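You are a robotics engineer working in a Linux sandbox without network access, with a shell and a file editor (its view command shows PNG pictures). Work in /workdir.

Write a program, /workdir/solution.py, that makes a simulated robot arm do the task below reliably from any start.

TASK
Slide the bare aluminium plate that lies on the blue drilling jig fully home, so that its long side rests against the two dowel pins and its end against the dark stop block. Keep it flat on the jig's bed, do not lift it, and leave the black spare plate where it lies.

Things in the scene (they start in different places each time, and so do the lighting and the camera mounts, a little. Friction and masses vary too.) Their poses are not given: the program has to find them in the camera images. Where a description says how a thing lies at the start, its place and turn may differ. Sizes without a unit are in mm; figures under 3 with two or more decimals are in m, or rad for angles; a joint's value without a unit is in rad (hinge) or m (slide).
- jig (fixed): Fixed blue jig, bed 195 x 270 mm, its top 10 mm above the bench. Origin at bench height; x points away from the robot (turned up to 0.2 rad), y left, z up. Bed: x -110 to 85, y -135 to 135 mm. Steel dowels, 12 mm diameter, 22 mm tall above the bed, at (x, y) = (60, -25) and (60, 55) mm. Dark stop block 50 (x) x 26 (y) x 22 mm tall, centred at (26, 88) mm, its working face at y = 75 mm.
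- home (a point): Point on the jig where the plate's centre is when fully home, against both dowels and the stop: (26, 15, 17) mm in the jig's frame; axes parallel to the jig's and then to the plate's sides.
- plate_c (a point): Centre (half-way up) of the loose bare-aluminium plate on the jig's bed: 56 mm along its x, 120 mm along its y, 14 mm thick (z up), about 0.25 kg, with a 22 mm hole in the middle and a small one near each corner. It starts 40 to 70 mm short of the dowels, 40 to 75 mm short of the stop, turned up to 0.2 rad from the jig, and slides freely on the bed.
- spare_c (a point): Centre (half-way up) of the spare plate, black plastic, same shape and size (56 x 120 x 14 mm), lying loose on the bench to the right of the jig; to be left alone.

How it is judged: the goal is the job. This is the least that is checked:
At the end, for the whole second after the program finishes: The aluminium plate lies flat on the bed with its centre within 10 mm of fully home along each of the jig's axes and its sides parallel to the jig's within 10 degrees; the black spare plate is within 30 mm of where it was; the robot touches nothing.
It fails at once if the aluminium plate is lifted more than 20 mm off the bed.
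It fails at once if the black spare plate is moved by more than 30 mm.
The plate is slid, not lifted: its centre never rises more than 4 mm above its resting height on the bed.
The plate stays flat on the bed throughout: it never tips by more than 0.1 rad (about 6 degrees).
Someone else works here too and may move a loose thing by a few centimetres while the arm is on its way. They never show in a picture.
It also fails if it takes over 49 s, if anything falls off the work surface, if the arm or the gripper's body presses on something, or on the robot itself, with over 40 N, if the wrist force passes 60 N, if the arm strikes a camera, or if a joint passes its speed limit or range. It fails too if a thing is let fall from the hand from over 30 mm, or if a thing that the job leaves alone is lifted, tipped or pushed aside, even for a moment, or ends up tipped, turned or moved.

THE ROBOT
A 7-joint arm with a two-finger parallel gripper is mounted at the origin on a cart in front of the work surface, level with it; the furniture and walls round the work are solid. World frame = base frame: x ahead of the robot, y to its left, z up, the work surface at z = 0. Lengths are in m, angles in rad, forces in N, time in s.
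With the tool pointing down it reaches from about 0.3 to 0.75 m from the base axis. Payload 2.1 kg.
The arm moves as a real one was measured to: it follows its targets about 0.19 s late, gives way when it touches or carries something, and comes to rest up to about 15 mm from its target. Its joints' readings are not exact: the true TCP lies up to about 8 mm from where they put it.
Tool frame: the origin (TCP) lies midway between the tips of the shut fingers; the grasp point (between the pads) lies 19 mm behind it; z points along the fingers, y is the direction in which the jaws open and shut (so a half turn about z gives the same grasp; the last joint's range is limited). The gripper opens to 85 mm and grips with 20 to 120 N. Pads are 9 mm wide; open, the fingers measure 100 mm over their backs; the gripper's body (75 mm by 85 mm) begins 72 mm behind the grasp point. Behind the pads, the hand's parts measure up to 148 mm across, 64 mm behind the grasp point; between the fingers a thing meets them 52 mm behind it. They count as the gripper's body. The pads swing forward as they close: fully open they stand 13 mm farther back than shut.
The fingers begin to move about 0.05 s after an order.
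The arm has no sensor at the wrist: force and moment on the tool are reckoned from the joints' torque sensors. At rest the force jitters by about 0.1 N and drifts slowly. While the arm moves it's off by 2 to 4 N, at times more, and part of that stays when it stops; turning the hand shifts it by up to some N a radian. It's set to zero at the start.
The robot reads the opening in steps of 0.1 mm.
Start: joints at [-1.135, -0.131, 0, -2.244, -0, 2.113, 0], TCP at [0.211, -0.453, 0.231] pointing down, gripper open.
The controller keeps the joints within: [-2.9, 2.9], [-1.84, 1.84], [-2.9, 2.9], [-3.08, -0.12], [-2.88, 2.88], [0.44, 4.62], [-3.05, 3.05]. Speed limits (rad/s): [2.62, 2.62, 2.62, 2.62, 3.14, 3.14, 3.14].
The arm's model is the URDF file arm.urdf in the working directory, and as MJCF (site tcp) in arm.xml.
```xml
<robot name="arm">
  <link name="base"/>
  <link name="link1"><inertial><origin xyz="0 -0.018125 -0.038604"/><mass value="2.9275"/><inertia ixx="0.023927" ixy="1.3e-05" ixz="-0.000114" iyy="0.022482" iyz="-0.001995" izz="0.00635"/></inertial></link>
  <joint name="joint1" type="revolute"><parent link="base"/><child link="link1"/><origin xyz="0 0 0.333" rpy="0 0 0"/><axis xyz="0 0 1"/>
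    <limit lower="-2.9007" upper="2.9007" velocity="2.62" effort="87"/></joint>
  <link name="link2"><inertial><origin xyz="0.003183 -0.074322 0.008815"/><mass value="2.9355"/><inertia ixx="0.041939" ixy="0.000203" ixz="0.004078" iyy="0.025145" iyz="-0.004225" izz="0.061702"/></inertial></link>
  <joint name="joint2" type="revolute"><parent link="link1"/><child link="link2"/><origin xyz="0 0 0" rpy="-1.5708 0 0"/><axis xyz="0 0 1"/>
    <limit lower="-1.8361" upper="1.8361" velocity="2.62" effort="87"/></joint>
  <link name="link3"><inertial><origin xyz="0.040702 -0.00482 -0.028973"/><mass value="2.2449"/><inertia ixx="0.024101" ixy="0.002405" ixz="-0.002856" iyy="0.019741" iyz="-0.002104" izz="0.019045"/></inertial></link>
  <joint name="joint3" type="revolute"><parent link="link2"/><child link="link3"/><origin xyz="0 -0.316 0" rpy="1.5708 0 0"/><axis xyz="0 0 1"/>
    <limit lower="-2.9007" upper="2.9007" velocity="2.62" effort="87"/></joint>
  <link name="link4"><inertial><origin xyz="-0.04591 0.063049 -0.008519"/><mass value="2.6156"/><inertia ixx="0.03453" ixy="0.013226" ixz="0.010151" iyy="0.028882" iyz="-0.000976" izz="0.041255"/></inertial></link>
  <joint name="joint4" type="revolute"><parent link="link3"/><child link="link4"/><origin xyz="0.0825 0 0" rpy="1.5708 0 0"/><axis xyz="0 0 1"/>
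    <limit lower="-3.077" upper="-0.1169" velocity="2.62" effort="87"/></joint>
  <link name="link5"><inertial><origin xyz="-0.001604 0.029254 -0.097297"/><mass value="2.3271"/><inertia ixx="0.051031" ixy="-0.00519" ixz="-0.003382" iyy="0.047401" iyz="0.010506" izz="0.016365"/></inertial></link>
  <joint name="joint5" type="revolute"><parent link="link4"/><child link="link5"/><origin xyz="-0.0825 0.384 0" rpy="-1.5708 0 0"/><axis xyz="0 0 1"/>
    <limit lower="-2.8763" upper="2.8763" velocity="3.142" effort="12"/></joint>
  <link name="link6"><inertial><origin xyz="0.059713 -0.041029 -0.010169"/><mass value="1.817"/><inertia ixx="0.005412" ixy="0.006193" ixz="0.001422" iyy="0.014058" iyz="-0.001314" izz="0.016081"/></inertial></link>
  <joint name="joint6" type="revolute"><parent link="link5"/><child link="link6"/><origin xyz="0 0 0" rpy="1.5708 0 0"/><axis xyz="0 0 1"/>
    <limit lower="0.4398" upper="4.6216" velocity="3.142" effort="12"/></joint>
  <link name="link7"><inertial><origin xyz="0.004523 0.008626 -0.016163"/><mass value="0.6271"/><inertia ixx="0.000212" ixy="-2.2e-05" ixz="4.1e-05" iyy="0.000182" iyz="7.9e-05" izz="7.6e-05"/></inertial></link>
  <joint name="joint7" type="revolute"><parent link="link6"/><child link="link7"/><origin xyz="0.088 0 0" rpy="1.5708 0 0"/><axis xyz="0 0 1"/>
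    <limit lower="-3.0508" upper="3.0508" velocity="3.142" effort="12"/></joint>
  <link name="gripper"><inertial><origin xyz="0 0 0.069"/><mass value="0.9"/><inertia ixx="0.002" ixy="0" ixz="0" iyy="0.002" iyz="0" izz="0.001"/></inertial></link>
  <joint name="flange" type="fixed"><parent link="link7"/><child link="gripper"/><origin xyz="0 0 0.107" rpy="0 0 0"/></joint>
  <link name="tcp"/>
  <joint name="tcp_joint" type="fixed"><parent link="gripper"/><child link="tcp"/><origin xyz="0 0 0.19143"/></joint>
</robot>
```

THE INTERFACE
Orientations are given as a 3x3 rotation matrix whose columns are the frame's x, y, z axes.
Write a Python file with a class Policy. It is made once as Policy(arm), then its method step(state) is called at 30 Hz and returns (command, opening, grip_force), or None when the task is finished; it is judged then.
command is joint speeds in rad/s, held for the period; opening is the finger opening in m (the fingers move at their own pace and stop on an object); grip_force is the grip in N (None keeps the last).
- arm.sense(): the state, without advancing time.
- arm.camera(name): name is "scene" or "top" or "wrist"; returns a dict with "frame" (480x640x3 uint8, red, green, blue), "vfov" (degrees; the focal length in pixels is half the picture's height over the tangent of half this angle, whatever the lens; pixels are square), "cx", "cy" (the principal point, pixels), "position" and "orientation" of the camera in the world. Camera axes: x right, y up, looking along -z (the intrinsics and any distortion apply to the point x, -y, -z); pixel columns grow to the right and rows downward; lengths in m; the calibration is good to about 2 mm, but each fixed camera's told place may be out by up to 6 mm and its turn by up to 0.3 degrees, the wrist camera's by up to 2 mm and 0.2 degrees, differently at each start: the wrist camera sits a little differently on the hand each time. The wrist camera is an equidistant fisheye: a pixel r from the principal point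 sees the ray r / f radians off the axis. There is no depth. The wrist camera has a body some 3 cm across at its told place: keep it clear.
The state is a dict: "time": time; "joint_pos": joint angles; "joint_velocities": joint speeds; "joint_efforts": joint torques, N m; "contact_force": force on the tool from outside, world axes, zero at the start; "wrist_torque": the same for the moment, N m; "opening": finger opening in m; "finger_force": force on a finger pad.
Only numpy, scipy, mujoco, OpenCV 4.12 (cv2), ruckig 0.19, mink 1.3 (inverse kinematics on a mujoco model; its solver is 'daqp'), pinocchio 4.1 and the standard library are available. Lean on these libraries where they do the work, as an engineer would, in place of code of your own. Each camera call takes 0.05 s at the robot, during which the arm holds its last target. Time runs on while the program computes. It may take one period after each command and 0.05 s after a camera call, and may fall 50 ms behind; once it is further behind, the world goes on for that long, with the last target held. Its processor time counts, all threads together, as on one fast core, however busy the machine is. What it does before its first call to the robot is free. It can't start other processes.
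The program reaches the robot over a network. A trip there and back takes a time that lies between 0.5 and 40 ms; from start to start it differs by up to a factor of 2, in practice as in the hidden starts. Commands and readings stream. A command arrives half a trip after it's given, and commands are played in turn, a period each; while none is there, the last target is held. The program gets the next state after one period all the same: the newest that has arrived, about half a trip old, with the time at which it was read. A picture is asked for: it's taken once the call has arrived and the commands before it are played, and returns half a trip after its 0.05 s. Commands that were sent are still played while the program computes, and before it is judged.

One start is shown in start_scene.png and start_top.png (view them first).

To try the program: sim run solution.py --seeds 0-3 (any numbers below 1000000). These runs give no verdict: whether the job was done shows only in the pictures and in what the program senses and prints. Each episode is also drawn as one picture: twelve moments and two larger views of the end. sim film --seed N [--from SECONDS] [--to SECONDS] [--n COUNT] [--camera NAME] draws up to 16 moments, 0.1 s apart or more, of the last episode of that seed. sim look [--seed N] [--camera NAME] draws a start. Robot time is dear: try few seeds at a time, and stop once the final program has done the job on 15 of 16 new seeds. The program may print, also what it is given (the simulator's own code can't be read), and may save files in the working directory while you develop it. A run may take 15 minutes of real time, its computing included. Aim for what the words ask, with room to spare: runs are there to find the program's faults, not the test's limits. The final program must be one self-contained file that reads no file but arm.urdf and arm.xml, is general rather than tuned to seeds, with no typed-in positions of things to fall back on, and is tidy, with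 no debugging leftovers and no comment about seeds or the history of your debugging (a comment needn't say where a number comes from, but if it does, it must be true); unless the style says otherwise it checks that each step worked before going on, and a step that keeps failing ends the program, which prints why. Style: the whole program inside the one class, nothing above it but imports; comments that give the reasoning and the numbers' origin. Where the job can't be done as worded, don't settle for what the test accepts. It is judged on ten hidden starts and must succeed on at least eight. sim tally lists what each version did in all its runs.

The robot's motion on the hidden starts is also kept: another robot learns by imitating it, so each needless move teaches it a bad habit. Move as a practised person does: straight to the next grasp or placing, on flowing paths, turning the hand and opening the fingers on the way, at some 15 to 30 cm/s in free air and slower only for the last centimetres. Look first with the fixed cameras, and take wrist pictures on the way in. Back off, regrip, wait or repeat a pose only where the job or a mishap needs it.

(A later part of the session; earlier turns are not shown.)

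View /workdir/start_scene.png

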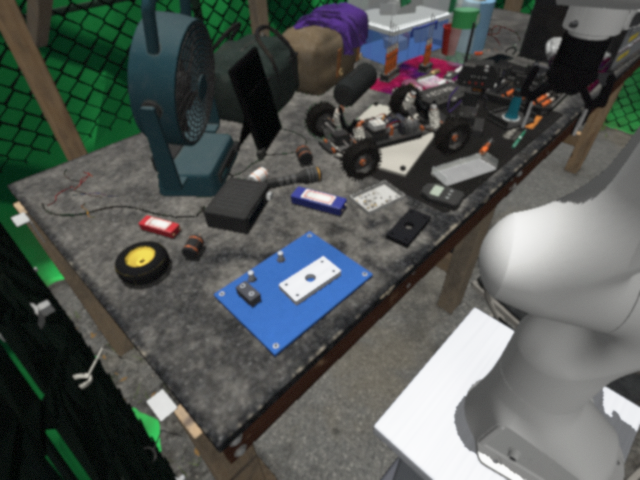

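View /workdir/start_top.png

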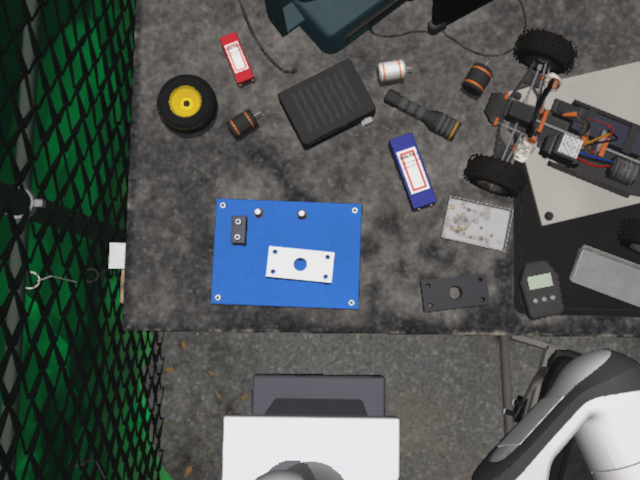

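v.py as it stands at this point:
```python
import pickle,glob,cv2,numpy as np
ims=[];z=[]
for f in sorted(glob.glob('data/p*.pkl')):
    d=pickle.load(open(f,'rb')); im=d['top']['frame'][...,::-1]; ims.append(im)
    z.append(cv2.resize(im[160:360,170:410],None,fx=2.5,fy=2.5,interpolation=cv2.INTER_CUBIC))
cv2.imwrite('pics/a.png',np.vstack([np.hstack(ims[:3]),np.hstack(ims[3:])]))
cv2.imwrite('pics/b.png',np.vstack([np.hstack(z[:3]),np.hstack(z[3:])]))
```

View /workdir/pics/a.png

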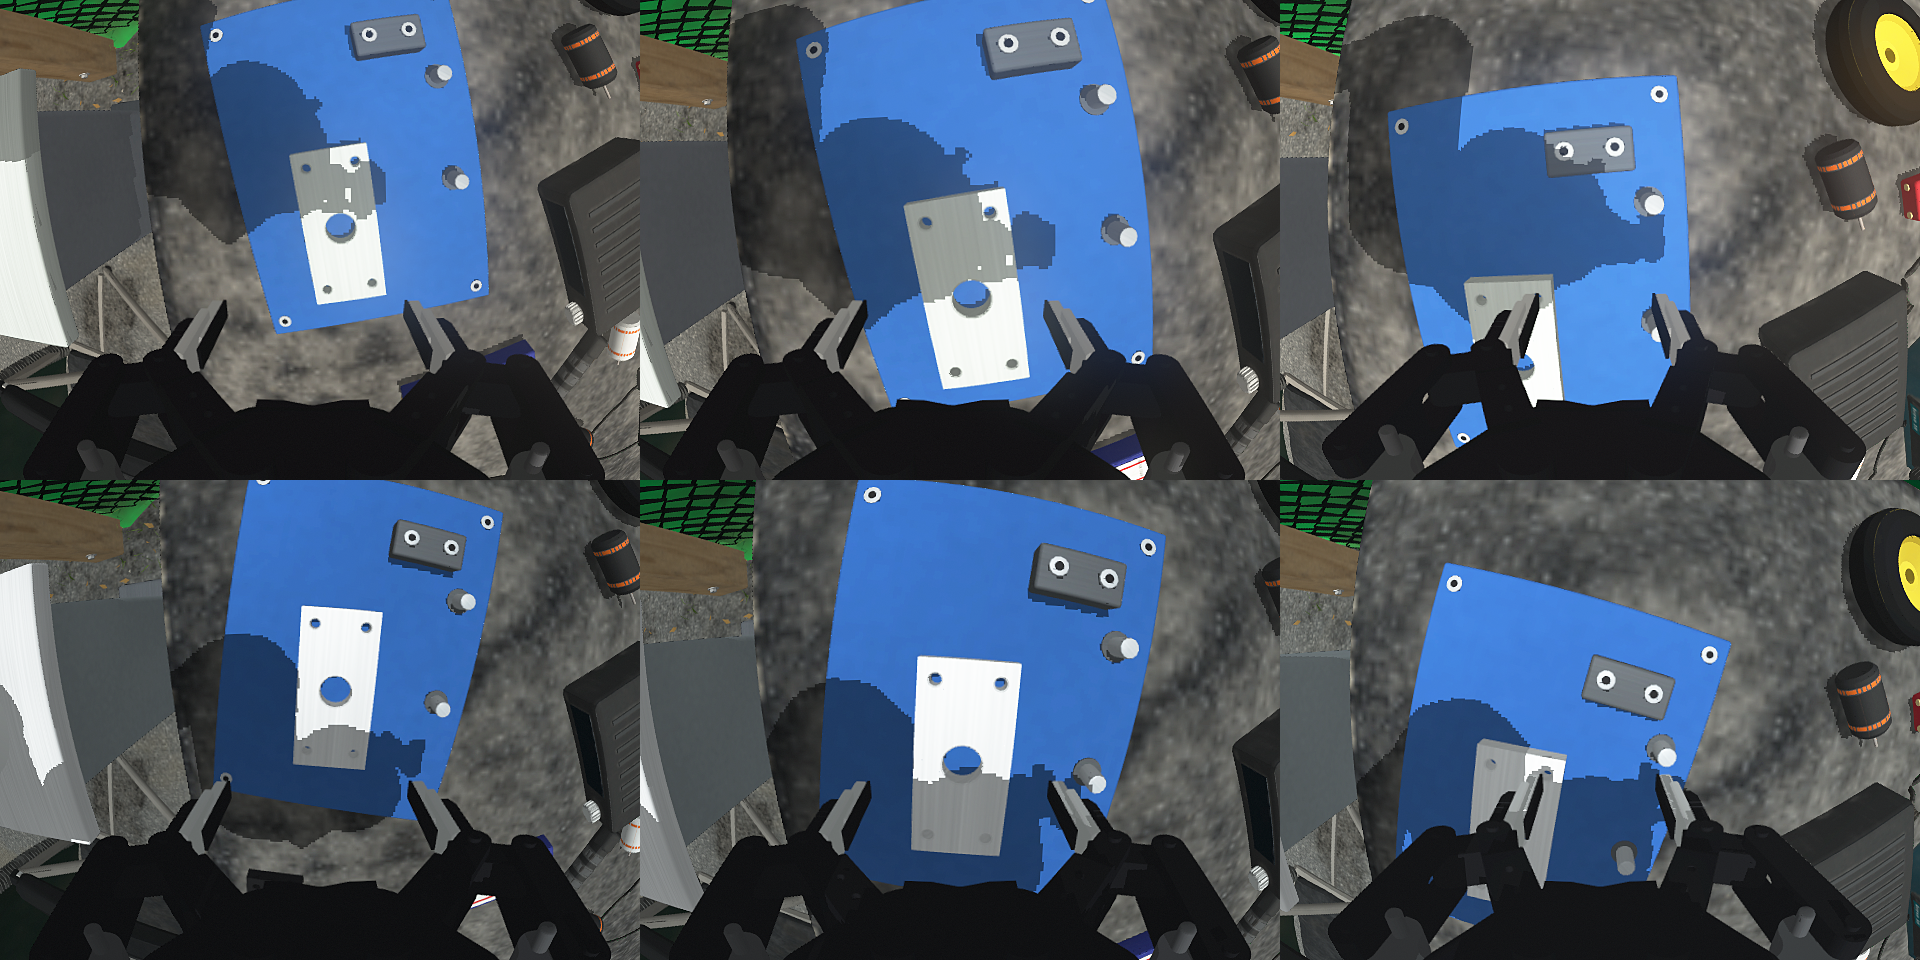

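```bash
cd /workdir; cat > id.py <<'E'
import pickle,glob,numpy as np,mujoco
m=mujoco.MjModel.from_xml_path('arm.xml');d=mujoco.MjData(m)
np.set_printoptions(precision=3,suppress=True,linewidth=200)
for f in sorted(glob.glob('data/q*.pkl')):
    log,pics=pickle.load(open(f,'rb'))
    t=np.array([l[0]['time'] for l in log]);q=np.array([l[0]['joint_pos'] for l in log]);v=np.array([l[0]['joint_velocities'] for l in log]);tau=np.array([l[0]['joint_efforts'] for l in log]);c=np.array([l[1] for l in log])
    print(np.diff(t)[:12])
    g=[]
    for a in q: d.qpos[:]=a; mujoco.mj_forward(m,d); g.append(d.qfrc_bias.copy())
    g=np.array(g); a=np.gradient(v,axis=0)*30
    for j in range(7):
      best=[]
      for k in (0,1,2,3):
        e=np.roll(c[:,j],k)-q[:,j]; s=(np.abs(v[:,j])>.015)&(np.arange(len(t))>15)
        A=np.c_[np.ones(len(t)),v[:,j],np.sign(v[:,j]),a[:,j]]
        x=np.linalg.lstsq(A[s],e[s],rcond=None)[0]; best.append((np.std(A[s]@x-e[s]),k,x))
      for b in best[2:3]: print(j,'%.4f'%b[0],b[1],b[2], 'tau-g',np.linalg.lstsq(A[s],(tau-g)[s,j],rcond=None)[0])
E
python id.py
```

```text
[0.083 0.033 0.033 0.033 0.033 0.033 0.033 0.033 0.033 0.033 0.033 0.033]
0 0.0058 2 [0.479 0.125 0.017 0.005] tau-g [ 0.313 -1.597  0.754  0.324]
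1 0.0078 2 [-0.011  0.19   0.017  0.017] tau-g [-0.582 -0.887  1.006  1.439]
2 0.0061 2 [-0.469  0.12   0.014  0.011] tau-g [ 0.237 -0.711  0.712  0.593]
3 0.0080 2 [-0.005  0.243  0.006  0.019] tau-g [-0.268  2.853  0.652  0.498]
4 0.0030 2 [-0.001  0.097  0.024  0.007] tau-g [0.032 0.871 0.821 0.09 ]
5 0.0034 2 [-0.002  0.148  0.024  0.013] tau-g [-0.03  -0.201  0.812 -0.1  ]
6 0.0025 2 [0.    0.137 0.026 0.013] tau-g [-0.106  0.087  0.359  0.1  ]
[0.15  0.033 0.033 0.033 0.033 0.033 0.033 0.033 0.033 0.033 0.033 0.033]
0 0.0060 2 [0.479 0.129 0.016 0.007] tau-g [ 0.38  -2.124  0.969  0.106]
1 0.0076 2 [-0.011  0.201  0.017  0.017] tau-g [-0.554 -1.121  1.305  0.871]
2 0.0058 2 [-0.469  0.122  0.014  0.011] tau-g [ 0.379 -0.962  0.625  0.718]
3 0.0081 2 [-0.004  0.243  0.005  0.018] tau-g [-1.361 -1.293  0.798  0.623]
4 0.0010 2 [-0.005  0.154  0.017  0.007] tau-g [ 0.111 -0.111  0.875  0.023]
5 0.0035 2 [-0.002  0.147  0.025  0.013] tau-g [-0.564 -0.331  0.849  0.002]
6 0.0024 2 [0.009 0.134 0.021 0.012] tau-g [-0.004  0.009  0.351  0.043]
```

```bash
cd /workdir; cat > id2.py <<'E'
import pickle,glob,numpy as np,mujoco
m=mujoco.MjModel.from_xml_path('arm.xml');d=mujoco.MjData(m)
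np.set_printoptions(precision=2,suppress=True,linewidth=200)
for f in sorted(glob.glob('data/q*.pkl')):
  log,pics=pickle.load(open(f,'rb'))
  t=np.array([l[0]['time'] for l in log]);q=np.array([l[0]['joint_pos'] for l in log]);v=np.array([l[0]['joint_velocities'] for l in log]);tau=np.array([l[0]['joint_efforts'] for l in log]);c=np.array([l[1] for l in log])
  c=c-np.array([.487,0,-.47,0,0,0,0])*0
  off=c[0]-q[0]; 
  vel=off*30; lim=np.array([2.62]*4+[3.14]*3); print(vel)
  c=c-(vel-np.clip(vel,-lim,lim))/30
  for k in (1,2,3):
    A=[];B=[]
    for i in range(15,len(t)):
        d.qpos[:]=q[i]; mujoco.mj_forward(m,d); Jp=np.zeros((3,7));Jr=np.zeros((3,7))
        mujoco.mj_jacBody(m,d,Jp,Jr,m.body('gripper').id); e=c[i-k]-q[i]
        A.append(np.c_[np.diag(e),-np.diag(v[i]),Jp.T@Jp@e,Jr.T@Jr@e,-Jp.T@Jp@v[i],-Jr.T@Jr@v[i],np.eye(7)]);B.append(tau[i]-d.qfrc_bias)
    A=np.vstack(A);B=np.hstack(B);x=np.linalg.lstsq(A,B,rcond=None)[0]
    print(k,(A@x-B).reshape(-1,7).std(0),x[:7],x[7:14],x[14:18],x[18:])
E
python id2.py
```

```text
[ 17.04   0.04 -16.55   0.06  -2.54  -0.07   1.95]
1 [0.29 0.34 0.32 0.38 0.12 0.22 0.06] [32.62 31.56 42.2   7.19 35.03 24.73  8.04] [ 6.54  7.86  7.79 -1.79  6.3   4.01  1.67] [206.39  13.97  28.28   1.73] [ 0.3  -0.09  0.25  0.23 -0.09  0.05 -0.15]
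2 [0.26 0.28 0.28 0.35 0.08 0.16 0.05] [35.82 32.1  48.77  9.26 35.18 26.11  8.29] [ 6.17  8.17  7.6  -0.54  5.37  3.47  1.43] [299.47  15.76  34.19   1.76] [ 0.25 -0.04  0.27  0.22 -0.11  0.07 -0.17]
3 [0.24 0.25 0.25 0.34 0.09 0.12 0.07] [36.82 30.94 53.26 12.27 34.3  25.98  7.79] [5.21 8.21 6.51 0.81 4.12 2.41 1.06] [405.4   18.65  35.81   1.9 ] [ 0.22 -0.01  0.28  0.22 -0.12  0.08 -0.19]
[ 17.04   0.04 -16.55   0.06  -2.54  -0.07   1.95]
1 [0.4  0.5  0.41 0.45 0.15 0.21 0.11] [30.25 36.61 43.7   3.61 32.48 26.88 10.74] [5.5  8.43 7.86 0.93 5.74 4.43 2.46] [204.58   5.29  31.35  -1.22] [ 0.58  0.28  0.52 -1.02  0.01 -0.56 -0.04]
2 [0.37 0.46 0.37 0.41 0.12 0.2  0.08] [34.53 41.99 50.92  5.82 34.98 28.21 11.43] [5.58 9.76 7.81 2.29 5.57 3.79 2.21] [288.01   6.79  35.36  -0.98] [ 0.52  0.34  0.54 -1.02  0.03 -0.55 -0.05]
3 [0.35 0.42 0.35 0.39 0.1  0.22 0.06] [37.12 47.05 55.92  9.14 35.5  28.01 11.13] [ 5.13 10.74  6.87  3.74  4.72  2.63  1.77] [373.96   9.29  34.33  -0.59] [ 0.48  0.39  0.55 -1.02  0.04 -0.54 -0.06]
```

```bash
cd /workdir; cat > solution.py <<'E'
from collections import deque

import cv2
import mink
import mujoco
import numpy as np
import ruckig
from scipy.optimize import least_squares


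class Policy:
    """Pinch the plate across its width, slide it into the jig's corner, seat it, let go.

    Pinching squares the plate to the hand, so one stroke both turns and moves it. The far finger
    ends up in the 68 mm gap between the dowels. A light press keeps the plate on the bed.

    Poses are arrays (x, y, z, yaw). The z of the jig's and the plate's pose is the bench height as
    the cameras see it: it takes up the height error of the arm's joint readings.
    """

    DT = 1 / 30

    # Geometry from the task's description, in m, in the jig's frame.
    BED_CENTRE, BED_HALF, BED_TOP = (-0.0125, 0.0), (0.0975, 0.135), 0.010
    STOP_CENTRE, STOP_HALF, STOP_TOP = (0.026, 0.088), (0.025, 0.013), 0.032
    PLATE_HALF, PLATE_TOP, HOLE_RADIUS = (0.028, 0.060), 0.024, 0.011
    HOME = np.array([0.026, 0.015])
    FIRST_DOWEL = np.array([0.060, -0.025])  # the one the far finger has to get past

    # (B - R) / B is about 0.7 on the bed, lit or shaded, and near 0 on metal and bench.
    BLUE = 0.38

    # TCP heights. On a 56 mm plate the tips stand about 4 mm behind the TCP, so at GRASP_Z they
    # clear the bed by 4.5 mm and hold 9.5 mm of the plate's side. HOVER_Z clears the dowels (32 mm)
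    # by more than the readings' 8 mm error; from CLEAR_Z the wrist camera sees the whole plate.
    GRASP_Z, HOVER_Z, CLEAR_Z = 0.0105, 0.045, 0.090
    OPEN = 0.076  # 10 mm to spare on either side of the plate
    GRIP = 30.0  # N; ample for the few newtons of sliding and seating
    PRESS = 4.0  # N down while sliding, so that the arm's friction cannot lift the plate
    SEAT_FORCE = 5.0  # N against dowels and stop; above the force reading's usual error
    BUMP = 18.0  # N; more than any step needs, far below the 40 and 60 N limits
    SEATED = 0.001  # m; largest gap the camera may see at home
    TRIES = 3
    TIME_LIMIT = 45.0  # s, of the 49 allowed

    # The arm's servo acts as springs and dampers in the joints and at the flange, against dry
    # joint friction. Round values that agree with the torques logged in free moves.
    JOINT_K = np.diag([40.0, 30, 50, 25, 35, 25, 10])
    JOINT_D = np.diag([4.0, 6, 5, 5, 3, 2, 1])
    FLANGE_K = np.diag([400.0] * 3 + [15.0] * 3)
    FLANGE_D = np.diag([37.0] * 3 + [2.0] * 3)
    FRICTION = np.array([0.8, 1.0, 0.7, 0.7, 0.8, 0.8, 0.35])
    DELAY = 0.085  # s from giving a command to reading its effect
    P_GAIN, I_GAIN = 0.6, 4.0  # modest, as the loop has that delay in it
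    MAX_JOINT_SPEED = 1.8  # rad/s; 70 % of the lowest limit

    class Failure(Exception):
        """A step went wrong in a way that another try will not mend."""

    def __init__(self, arm):
        self.arm = arm
        self.model = mujoco.MjModel.from_xml_path("arm.xml")
        self.planned = mink.Configuration(self.model)
        self.measured = mink.Configuration(self.model)
        self.tcp_task = mink.FrameTask("tcp", "site", position_cost=1.0, orientation_cost=0.5)
        self.posture_task = mink.PostureTask(self.model, cost=0.01, gain=0.02)
        self.limits = [mink.ConfigurationLimit(self.model)]

        self.jig_outline = np.vstack([
            self.box_outline(self.BED_CENTRE, self.BED_HALF, 0.0, self.BED_TOP, 0.008, False),
            self.box_outline(self.STOP_CENTRE, self.STOP_HALF, self.BED_TOP, self.STOP_TOP, 0.003, True)])
        self.plate_outline = np.vstack([
            self.box_outline((0, 0), self.PLATE_HALF, self.BED_TOP, self.PLATE_TOP, 0.003, True),
            self.hole_outline()])
        self.jig = self.plate = None

        self.opening = self.OPEN
        self.press = 0.0
        self.script = None

    # ------------------------------------------------------------------ the job

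    def step(self, state):
        self.read(state)
        try:
            if self.script is None:
                self.start_motion()
                self.script = self.job()
            if state["time"] > self.TIME_LIMIT:
                raise self.Failure("out of time")
            next(self.script)
        except StopIteration:
            return None
        except self.Failure as reason:
            print(f"Stopped: {reason}.")
            return None
        return self.servo(), self.opening, self.GRIP

    def job(self):
        """The steps in order. Each yield hands one period to the arm."""
        if not any(self.look("top") for _ in range(self.TRIES)):
            raise self.Failure("the top camera does not show the jig with the plate on it")
        for _ in range(self.TRIES):
            fault = (yield from self.reach()) or (yield from self.pinch()) or (yield from self.slide())
            yield from self.let_go()
            if not self.look("wrist"):
                fault = fault or "the plate cannot be seen for the last check"
            elif self.is_home():
                x, y, turn = self.off_home()
                print(f"Plate is home: off by {x * 1e3:.1f} and {y * 1e3:.1f} mm, {np.degrees(turn):.1f} degrees.")
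                return
            fault = fault or "the plate is not home after letting go"
            print(f"Try failed: {fault}.")
        raise self.Failure(f"{self.TRIES} tries failed, the last because {fault}")

    def reach(self):
        """One arc to the plate: the hand sinks as it travels and comes in from straight above."""
        goal = self.grasp_pose()
        self.across.go(goal[[0, 1, 3]], speed=0.27)
        # The slow sinking keeps the hand high over the clutter and leaves a drop for the end.
        drop = abs(self.pose[2] - self.HOVER_Z)
        self.upward.go([self.HOVER_Z], speed=max(0.05, drop / (self.across.time_left() + 0.35)))

        # The first wrist picture removes the top camera's error while there is room to steer.
        while self.distance(goal) > 0.05:
            yield
        if self.look("wrist"):
            goal = self.grasp_pose()
            self.across.go(goal[[0, 1, 3]], speed=0.27)

        # The second is taken as late as possible, in case someone has moved the plate.
        for _ in range(2 * self.TRIES):
            yield
            while self.distance(goal) > 0.005 or self.pose[2] > self.HOVER_Z + 0.015:
                yield
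            if self.look("wrist"):
                goal = self.grasp_pose()
                self.across.go(goal[[0, 1, 3]], speed=0.15)
                if self.distance(goal) < 0.007 and abs(goal[3] - self.pose[3]) < 0.1:
                    break
        else:
            return "the wrist camera finds no plate between the fingers"

        self.upward.go([goal[2]], speed=0.07)
        unloaded = self.force
        while self.pose[2] > goal[2] + 0.0015:
            if self.force[2] - unloaded[2] > self.BUMP / 2 or self.upward.overdue():
                return "a finger landed on something"
            yield
        return None

    def pinch(self):
        """Close on the plate, and check by the opening that it is held across its width."""
        self.unloaded = self.force
        self.opening = 0.04
        deadline = self.time + 1.5
        while self.state["finger_force"] < self.GRIP / 3 and self.time < deadline:
            yield
        if abs(self.state["opening"] - 2 * self.PLATE_HALF[0]) > 0.004:
            return "the fingers did not close on the plate's sides"
        self.press = self.PRESS
        if not self.look("wrist"):
            return "the plate cannot be seen in the hand"
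        return None

    def slide(self):
        """Curve into the corner, then press home until force and camera both say it is seated."""
        axes = self.rotation(self.jig[3])
        in_hand = self.to_local(self.plate, self.pose[:2])
        turn = self.pose[3] - self.plate[3]

        def short_of_home(x, y):
            plate = np.r_[self.to_world(self.jig, self.HOME - (x, y)), 0, self.jig[3]]
            return np.r_[self.to_world(plate, in_hand), self.jig[3] + turn]

        def finger_past_dowel():
            return self.to_local(self.jig, self.pose[:2])[1] > self.FIRST_DOWEL[1] + 0.015

        # The far finger is 8 mm thick, so the plate stays 14 mm off until it is past the first dowel.
        gap = -self.off_home()[:2]
        waypoints = [(short_of_home(0.014, 0.008), 0.12, 0.008)]
        if finger_past_dowel():
            waypoints = [(short_of_home(*np.clip(gap, 0, 0.008)), 0.12, 0.008)]
        elif gap[0] < 0.022:
            waypoints.insert(0, (short_of_home(0.022, gap[1]), 0.08, 0.004))
        for goal, speed, blend in waypoints:
            self.across.go(goal, speed)
            while np.linalg.norm(self.across.position[:2] - goal[:2]) > blend:
                if np.linalg.norm(self.force - self.unloaded) > self.BUMP:
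                    return "the plate caught on something"
                yield

        # Aiming 3 mm past home lets the servo's integrator build up the force gently.
        self.across.go(short_of_home(-0.003, -0.003), speed=0.035)
        for _ in range(self.TRIES):
            deadline = self.time + 2.0
            while self.time < deadline:
                yield
                push = (self.unloaded - self.force)[:2] @ axes
                if push.max() > self.BUMP:
                    return None
                if push.min() > self.SEAT_FORCE and self.speed < 0.004:
                    break
            if self.look("wrist") and self.is_home():
                return None
        return "the plate does not seat"

    def let_go(self):
        """Take the load off the arm, open, and rise straight up."""
        self.relax()
        self.opening = self.OPEN
        deadline = self.time + 1.0
        while self.state["opening"] < 2 * self.PLATE_HALF[0] + 0.006 and self.time < deadline:
            yield
        self.upward.go([self.CLEAR_Z], speed=0.18)
        while self.upward.time_left() > 0 or (self.speed > 0.02 and not self.upward.overdue()):
            yield

    def grasp_pose(self):
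        """Hand pose on the plate's middle, shifted along it if a finger would land on a dowel."""
        finger = self.to_local(self.jig, self.to_world(self.plate, (self.OPEN / 2 + 0.004, 0)))
        dx, dy = finger - self.FIRST_DOWEL
        room = 0.018  # dowel's radius, half a pad, and 7 mm to spare
        shift = np.copysign(room, dy) - dy if dx > -room and abs(dy) < room else 0.0
        return np.r_[self.to_world(self.plate, (0, shift)), self.plate[2] + self.GRASP_Z, self.plate[3]]

    def off_home(self):
        """The plate's x, y and turn from home, along the jig's axes."""
        return np.r_[self.to_local(self.jig, self.plate[:2]) - self.HOME, self.plate[3] - self.jig[3]]

    def is_home(self):
        # The turn allowed is the same gap over the 80 mm between the dowels.
        return np.all(np.abs(self.off_home()) < self.SEATED / np.array([1, 1, 0.08]))

    def distance(self, goal):
        return np.linalg.norm(goal[:2] - self.pose[:2])

    # ------------------------------------------------------------------ motion

    class Stroke:
        """A jerk-limited move of some of the hand's coordinates that can be re-aimed on the way."""

        def __init__(self, position):
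            self.size = len(position)
            self.planner = ruckig.Ruckig(self.size)
            self.path = ruckig.Trajectory(self.size)
            self.position = np.array(position)
            self.velocity = self.acceleration = np.zeros(self.size)
            self.go(position, 0.1)

        def go(self, goal, speed):
            # A third coordinate is the yaw: 5 rad for each metre.
            scale = np.array([1.0, 1.0, 5.0])[:self.size]
            request = ruckig.InputParameter(self.size)
            request.current_position = self.position
            request.current_velocity = self.velocity
            request.current_acceleration = self.acceleration
            request.target_position = goal
            request.max_velocity = speed * scale
            request.max_acceleration = 0.6 * scale
            request.max_jerk = 4.0 * scale
            request.synchronization = ruckig.Synchronization.Phase
            self.planner.calculate(request, self.path)
            self.clock = 0.0

        def advance(self, dt):
            self.clock += dt
            self.position, self.velocity, self.acceleration = map(
                np.array, self.path.at_time(min(self.clock, self.path.duration)))

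        def time_left(self):
            return self.path.duration - self.clock

        def overdue(self):
            return self.time_left() < -1.5

    def read(self, state):
        """Hand pose from the joints. Yaw is the heading of the jaws' axis, which is the plate's x."""
        self.state, self.time = state, state["time"]
        self.force = np.array(state["contact_force"])
        self.measured.update(state["joint_pos"])
        tcp = self.measured.get_transform_frame_to_world("tcp", "site")
        jaws = -tcp.rotation().as_matrix()[:, 1]
        self.pose = np.r_[tcp.translation(), np.arctan2(jaws[1], jaws[0])]
        self.speed = np.linalg.norm(self.jacobian(self.measured, "tcp", "site")[:3] @ state["joint_velocities"])

    def start_motion(self):
        joints = np.array(self.state["joint_pos"])
        self.planned.update(joints)
        self.posture_task.set_target(joints * (0, 1, 0, 1, 0, 1, 0))  # elbow upright
        self.across, self.upward = self.Stroke(self.pose[[0, 1, 3]]), self.Stroke(self.pose[2:3])
        self.target, self.trim = joints.copy(), np.zeros(7)
        self.joint_speed = np.zeros(7)
        self.history = deque([np.r_[self.time, joints]], maxlen=12)

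    def relax(self):
        """Make the present pose the plan, and drop the trim that has built up against contacts."""
        self.press = 0.0
        self.trim = np.zeros(7)
        self.planned.update(self.state["joint_pos"])
        self.across, self.upward = self.Stroke(self.pose[[0, 1, 3]]), self.Stroke(self.pose[2:3])
        self.history = deque([np.r_[self.time, self.planned.q]], maxlen=12)

    def jacobian(self, configuration, name, kind):
        """Frame Jacobian in world axes."""
        turn = configuration.get_transform_frame_to_world(name, kind).rotation().as_matrix()
        return np.kron(np.eye(2), turn) @ configuration.get_frame_jacobian(name, kind)

    def servo(self):
        """Joint speeds that make the soft, lagging arm follow the strokes with the tool upright."""
        # The strokes keep to the clock, so the hand does not falter when a picture is taken.
        dt = np.clip(self.time - self.history[-1][0], self.DT, 4 * self.DT) if len(self.history) > 1 else self.DT
        self.across.advance(dt)
        self.upward.advance(dt)
        x, y, yaw = self.across.position
        # Tool down, the wrist camera on the stop's side, where it sees the corner being approached.
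        turn = mink.SO3.from_z_radians(yaw - np.pi / 2) @ mink.SO3.from_x_radians(np.pi)
        self.tcp_task.set_target(mink.SE3.from_rotation_and_translation(turn, np.r_[x, y, self.upward.position]))
        speed = mink.solve_ik(self.planned, [self.tcp_task, self.posture_task], dt, "daqp", limits=self.limits)
        self.planned.integrate_inplace(speed, dt)
        self.history.append(np.r_[self.time, self.planned.q])

        # Feedforward: lead the plan by the spring stretch that damping, friction and press take.
        flange = self.jacobian(self.planned, "gripper", "body")
        tcp = self.jacobian(self.planned, "tcp", "site")
        stiffness = self.JOINT_K + flange.T @ self.FLANGE_K @ flange
        damping = self.JOINT_D + flange.T @ self.FLANGE_D @ flange
        acceleration = np.linalg.pinv(tcp) @ np.r_[self.across.acceleration[:2], self.upward.acceleration, 0, 0, 0]
        inertia = np.zeros(7)
        mujoco.mj_forward(self.model, self.planned.data)
        mujoco.mj_mulM(self.model, self.planned.data, inertia, acceleration)
        torque = inertia + damping @ speed + self.FRICTION * np.tanh(speed / 0.02) - self.press * tcp[2]

        # Feedback on where the arm should have been when it was read.
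        past = np.array(self.history)
        expected = [np.interp(self.time - self.DELAY, past[:, 0], joint) for joint in past.T[1:]]
        error = expected - self.state["joint_pos"]
        self.trim += self.I_GAIN * self.DT * np.clip(error, -0.015, 0.015)

        goal = self.planned.q + np.linalg.solve(stiffness, torque) + self.P_GAIN * error + self.trim
        # Close only half of any jump each period, to keep the command smooth.
        command = 0.5 * speed + 0.5 * (goal - self.target) / self.DT
        command /= max(1.0, np.abs(command).max() / self.MAX_JOINT_SPEED)
        self.target += command * self.DT
        return command

    # ------------------------------------------------------------------ vision

    def look(self, name):
        """Take a picture and update the jig's and the plate's pose. False if either is not seen."""
        camera = dict(self.arm.camera(name), fisheye=name == "wrist")
        jig = self.jig if camera["fisheye"] else self.find_jig(camera)
        if jig is not None:
            jig = self.fit(camera, self.jig_outline, jig, (0.024, 0.006, 0.003), free_height=camera["fisheye"])
        if jig is None:
            return False
        plate = self.fit(camera, self.plate_outline, self.find_plate(camera, jig), (0.008, 0.003))
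        if plate is None:
            return False
        self.jig, self.plate = jig, plate
        return True

    def find_jig(self, camera):
        """Rough pose of the largest blue patch within the arm's reach, if it has the bed's size."""
        cell = 0.003
        grid = np.stack(np.meshgrid(np.arange(0.1, 0.9, cell), np.arange(-0.6, 0.6, cell)), -1)
        blue = self.blueness(self.sample(camera, grid, self.BED_TOP)) > self.BLUE
        patches, _ = cv2.findContours(blue.astype(np.uint8), cv2.RETR_EXTERNAL, cv2.CHAIN_APPROX_SIMPLE)
        if not patches:
            return None
        centre, size, angle = cv2.minAreaRect(max(patches, key=cv2.contourArea))
        if not np.allclose(np.sort(size) * cell / 2, self.BED_HALF, rtol=0.15):
            return None
        yaw = np.radians((angle + 45) % 90 - 45)  # the jig's x points away from the robot
        return np.r_[grid[0, 0] + cell * np.array(centre) - self.rotation(yaw) @ self.BED_CENTRE, 0, yaw]

    def find_plate(self, camera, jig):
        """Rough pose of the plate: the plate-sized box on the bed that holds most metal, least blue."""
        cell, half = 0.003, 0.18
        steps = np.arange(-half, half + cell / 2, cell)
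        grid = np.stack(np.meshgrid(steps, steps), -1)
        colour = self.sample(camera, self.to_world(jig, grid), jig[2] + self.PLATE_TOP)
        on_bed = np.all(np.abs(grid - self.BED_CENTRE) < self.BED_HALF, -1)
        blue = self.blueness(colour) > self.BLUE
        metal = on_bed & ~blue & (colour[..., 1] > 45)  # the black gripper counts for nothing
        votes = metal.astype(np.float32) - blue
        box = tuple(int(2 * side / cell) | 1 for side in self.PLATE_HALF)
        candidates = []
        for angle in np.arange(-0.7, 0.71, 0.07):
            spin = cv2.getRotationMatrix2D((half / cell, half / cell), np.degrees(angle), 1)
            _, score, _, where = cv2.minMaxLoc(cv2.blur(cv2.warpAffine(votes, spin, votes.shape), box))
            candidates.append((score, angle, where))
        _, angle, where = max(candidates)
        return np.r_[self.to_world(jig, self.rotation(angle) @ steps[list(where)]), jig[2], jig[3] + angle]

    def fit(self, camera, outline, pose, reaches, free_height=False):
        """Refine a pose on the edges against the blue, searching less far on each pass.

        The outline against the blue is immune to shadows. Returns None if too little of it fits.
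        """
        point, normal, foot, rim, blue_outside = outline[:, :2], outline[:, 2:4], *outline.T[4:]
        to_blue = normal * np.where(blue_outside, 1, -1)[:, None]
        eye = np.asarray(camera["position"])
        free = [0, 1, 2, 3] if free_height else [0, 1, 3]
        for reach in reaches:
            # A wall that faces the camera ends at its foot, any other at its rim.
            facing = np.sum((self.to_local(pose, eye[:2]) - point) * normal, 1) > 0
            height = np.where(facing, foot, rim)
            steps = np.linspace(-reach, reach, 33)
            lines = self.to_world(pose, point[:, None] + steps[:, None] * to_blue[:, None])
            level = self.blueness(self.sample(camera, lines, pose[2] + height[:, None])) - self.BLUE
            crossing = (level[:, :-1] < 0) & (level[:, 1:] >= 0)
            found = np.flatnonzero(crossing.any(1))
            if len(found) < 0.2 * len(outline):
                return None
            k = np.where(crossing, np.abs(steps[:-1]), np.inf)[found].argmin(1)
            share = level[found, k] / (level[found, k] - level[found, k + 1])
            edge = lines[found, k] + share[:, None] * (lines[found, k + 1] - lines[found, k])
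            slope = (edge - eye[:2]) / (pose[2] + height[found] - eye[2])[:, None]

            def misfit(change):
                trial = pose.copy()
                trial[free] += change
                hit = eye[:2] + slope * (trial[2] + height[found] - eye[2])[:, None]
                return np.sum((self.to_local(trial, hit) - point[found]) * normal[found], 1)

            # The robust loss sheds edges that belong to fingers, screws and dowels.
            result = least_squares(misfit, np.zeros(len(free)), loss="cauchy", f_scale=reach / 6,
                                   x_scale="jac", ftol=1e-4, max_nfev=12)
            pose = pose.copy()
            pose[free] += result.x
        good = np.abs(result.fun) < 0.0015
        # Both directions must be pinned down by edges that agree.
        if good.sum() < 0.2 * len(outline) or np.abs(normal[found][good]).sum(0).min() < 6:
            return None
        return pose

    @staticmethod
    def sample(camera, xy, z):
        """Colours that the camera sees at a 2-D array of world points; NaN outside the picture."""
        points = np.dstack([xy, np.broadcast_to(z, xy.shape[:2])])
        right, up, back = np.moveaxis((points - camera["position"]) @ camera["orientation"], -1, 0)
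        focal = camera["frame"].shape[0] / 2 / np.tan(np.radians(camera["vfov"]) / 2)
        if camera["fisheye"]:
            off_axis = np.hypot(right, up) + 1e-12
            scale = focal * np.arctan2(off_axis, -back) / off_axis
        else:
            scale = focal / -back
        column, row = np.float32(camera["cx"] + scale * right), np.float32(camera["cy"] - scale * up)
        return cv2.remap(np.float32(camera["frame"]), column, row, cv2.INTER_LINEAR, borderValue=(np.nan,) * 3)

    @staticmethod
    def blueness(colour):
        return (colour[..., 2] - colour[..., 0]) / (colour[..., 2] + 10)  # + 10 quiets black pixels

    @staticmethod
    def box_outline(centre, half, foot, rim, spacing, blue_outside):
        """Rows of (x, y, wall normal x, y, foot height, rim height, blue outside) round a box."""
        rows = []
        for normal in np.array([(1, 0), (-1, 0), (0, 1), (0, -1)]):
            along = np.abs(normal[::-1])
            length = along @ half - 0.003  # the corners themselves are ambiguous
            for s in np.linspace(-length, length, int(2 * length / spacing) + 1):
                rows.append([*(centre + normal * half + s * along), *normal, foot, rim, blue_outside])
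        return np.array(rows)

    def hole_outline(self):
        """The same for the plate's hole, which fixes its y when stop and hand hide its ends."""
        angles = np.linspace(0, 2 * np.pi, 32, endpoint=False)
        return np.array([[*(self.HOLE_RADIUS * out), *-out, self.BED_TOP, self.PLATE_TOP, True]
                         for out in np.c_[np.cos(angles), np.sin(angles)]])

    @staticmethod
    def rotation(yaw):
        return np.array([[np.cos(yaw), -np.sin(yaw)], [np.sin(yaw), np.cos(yaw)]])

    def to_world(self, pose, xy):
        return np.asarray(xy) @ self.rotation(pose[3]).T + pose[:2]

    def to_local(self, pose, xy):
        return (np.asarray(xy) - pose[:2]) @ self.rotation(pose[3])
E
cat > tv.py <<'E'
import pickle,glob,numpy as np,time,cv2,sys
from solution import Policy
np.set_printoptions(precision=1,suppress=True,linewidth=200)
class A:
    def camera(s,n): return s.c
a=A();P=Policy(a)
def go(n,c):
    a.c=c;t=time.process_time();ok=P.look(n);t=time.process_time()-t
    print(n,ok,'%.0fms'%(t*1e3),P.jig*1e3,P.plate*1e3,P.off_home()*1e3)
for f in sorted(glob.glob('data/p*.pkl')): go('top',pickle.load(open(f,'rb'))['top'])
for f in sorted(glob.glob('data/q*.pkl')):
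    for n,st,c in pickle.load(open(f,'rb'))[1]:
        if n!='scene': go(n,c)
E
python tv.py
```

```text
top True 277ms [490.2  44.9   0.  180.3] [464.7  -5.9   0.  130.2] [-60.3 -60.4 -50.1]
top True 75ms [460.   83.5   0.   35. ] [ 420.7   37.5    0.  -101.6] [ -66.8  -59.6 -136.6]
top True 85ms [ 530.6  181.3    0.  -164.4] [ 499.3  151.1    0.  -359.4] [ -51.9  -49.9 -195. ]
top True 77ms [ 467.7   46.2    0.  -197.3] [443.4  21.9   0.  -87.9] [-45.1 -43.6 109.5]
top True 67ms [504.2  40.8   0.  -92. ] [ 458.5   -1.1    0.  -271.2] [ -67.7  -60.9 -179.2]
top True 85ms [ 444.8  113.8    0.  -172.4] [ 411.7   72.     0.  -295.1] [ -51.4  -61.8 -122.8]
top True 146ms [490.2  44.9   0.  180.3] [464.7  -5.9   0.  130.2] [-60.3 -60.4 -50.1]
wrist True 76ms [494.3  33.6   2.5 205.4] [469.  -17.    2.5 163.9] [-61.1 -59.4 -41.5]
wrist True 68ms [494.3  33.6   2.4 206.4] [469.  -17.1   2.4 166.2] [-61.1 -59.5 -40.2]
wrist True 78ms [495.   35.9   1.9 210.7] [469.  -15.7   1.9 165.6] [-62.2 -60.  -45.1]
wrist True 76ms [496.5  34.2   1.3 207.6] [470.9 -17.9   1.3 169.7] [-61.8 -60.7 -37.9]
wrist True 62ms [497.1  32.4   1.1 204.8] [471.2 -19.7   1.1 164.1] [-61.9 -60.7 -40.7]
top True 92ms [ 467.7   46.2    0.  -197.3] [443.4  21.9   0.  -87.9] [-45.1 -43.6 109.5]
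wrist True 72ms [ 465.6   41.6    2.6 -169.6] [441.3  17.6   2.6 -75.1] [-45.8 -42.7  94.4]
wrist True 66ms [ 465.7   41.6    2.6 -169.2] [441.3  17.2   2.6 -76.9] [-45.9 -43.2  92.3]
wrist True 74ms [ 466.6   43.4    2.5 -165.5] [441.9  19.    2.5 -74.2] [-46.3 -43.1  91.3]
wrist True 73ms [ 468.3   42.     2.2 -168.6] [443.9  17.3   2.2 -73.3] [-45.9 -43.5  95.3]
wrist True 69ms [ 468.7   40.4    1.7 -171. ] [443.6  15.8   1.7 -87.6] [-46.5 -43.5  83.3]
```

```bash
cd /workdir; python -m cProfile -s tottime tv.py | sed -n 19,45p; OMP_NUM_THREADS=1 OPENBLAS_NUM_THREADS=1 python tv.py | tail -4
```

```text
         831081 function calls (813070 primitive calls) in 2.800 seconds

   Ordered by: internal time

   ncalls  tottime  percall  cumtime  percall filename:lineno(function)
      116    0.309    0.003    0.420    0.004 solution.py:438(sample)
     1830    0.107    0.000    0.195    0.000 solution.py:421(misfit)
   100/78    0.105    0.001    0.259    0.003 {built-in method _imp.exec_dynamic}
      566    0.095    0.000    0.095    0.000 {built-in method marshal.loads}
   100/97    0.090    0.001    0.097    0.001 {built-in method _imp.create_dynamic}
        8    0.065    0.008    0.065    0.008 {built-in method _pickle.load}
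      378    0.062    0.000    0.062    0.000 {warpAffine}
     6728    0.053    0.000    0.053    0.000 {method 'reduce' of 'numpy.ufunc' objects}
       36    0.050    0.001    0.932    0.026 solution.py:396(fit)
      116    0.049    0.000    0.049    0.000 {remap}
      116    0.048    0.000    0.049    0.000 _shape_base_impl.py:676(dstack)
      378    0.028    0.000    0.028    0.000 {blur}
      320    0.028    0.000    0.060    0.000 _decomp_svd.py:16(svd)
     1938    0.028    0.000    0.055    0.000 solution.py:480(to_local)
      126    0.026    0.000    0.028    0.000 solution.py:477(to_world)
    56285    0.025    0.000    0.029    0.000 {built-in method builtins.isinstance}
       90    0.025    0.000    0.560    0.006 trf.py:415(trf_no_bounds)
     3110    0.024    0.000    0.024    0.000 {built-in method posix.stat}
     2090    0.024    0.000    0.030    0.000 solution.py:473(rotation)
        8    0.023    0.003    0.023    0.003 {findContours}
     1051    0.023    0.000    0.023    0.000 {built-in method _io.open_code}
      409    0.020    0.000    0.313    0.001 _numdiff.py:278(approx_derivative)
wrist True 47ms [ 465.7   41.6    2.6 -169.2] [441.3  17.2   2.6 -76.9] [-45.9 -43.2  92.3]
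wrist True 49ms [ 466.6   43.4    2.5 -165.5] [441.9  19.    2.5 -74.2] [-46.3 -43.1  91.3]
wrist True 51ms [ 468.3   42.     2.2 -168.6] [443.9  17.3   2.2 -73.3] [-45.9 -43.5  95.3]
wrist True 52ms [ 468.7   40.4    1.7 -171. ] [443.6  15.8   1.7 -87.6] [-46.5 -43.5  83.3]
```

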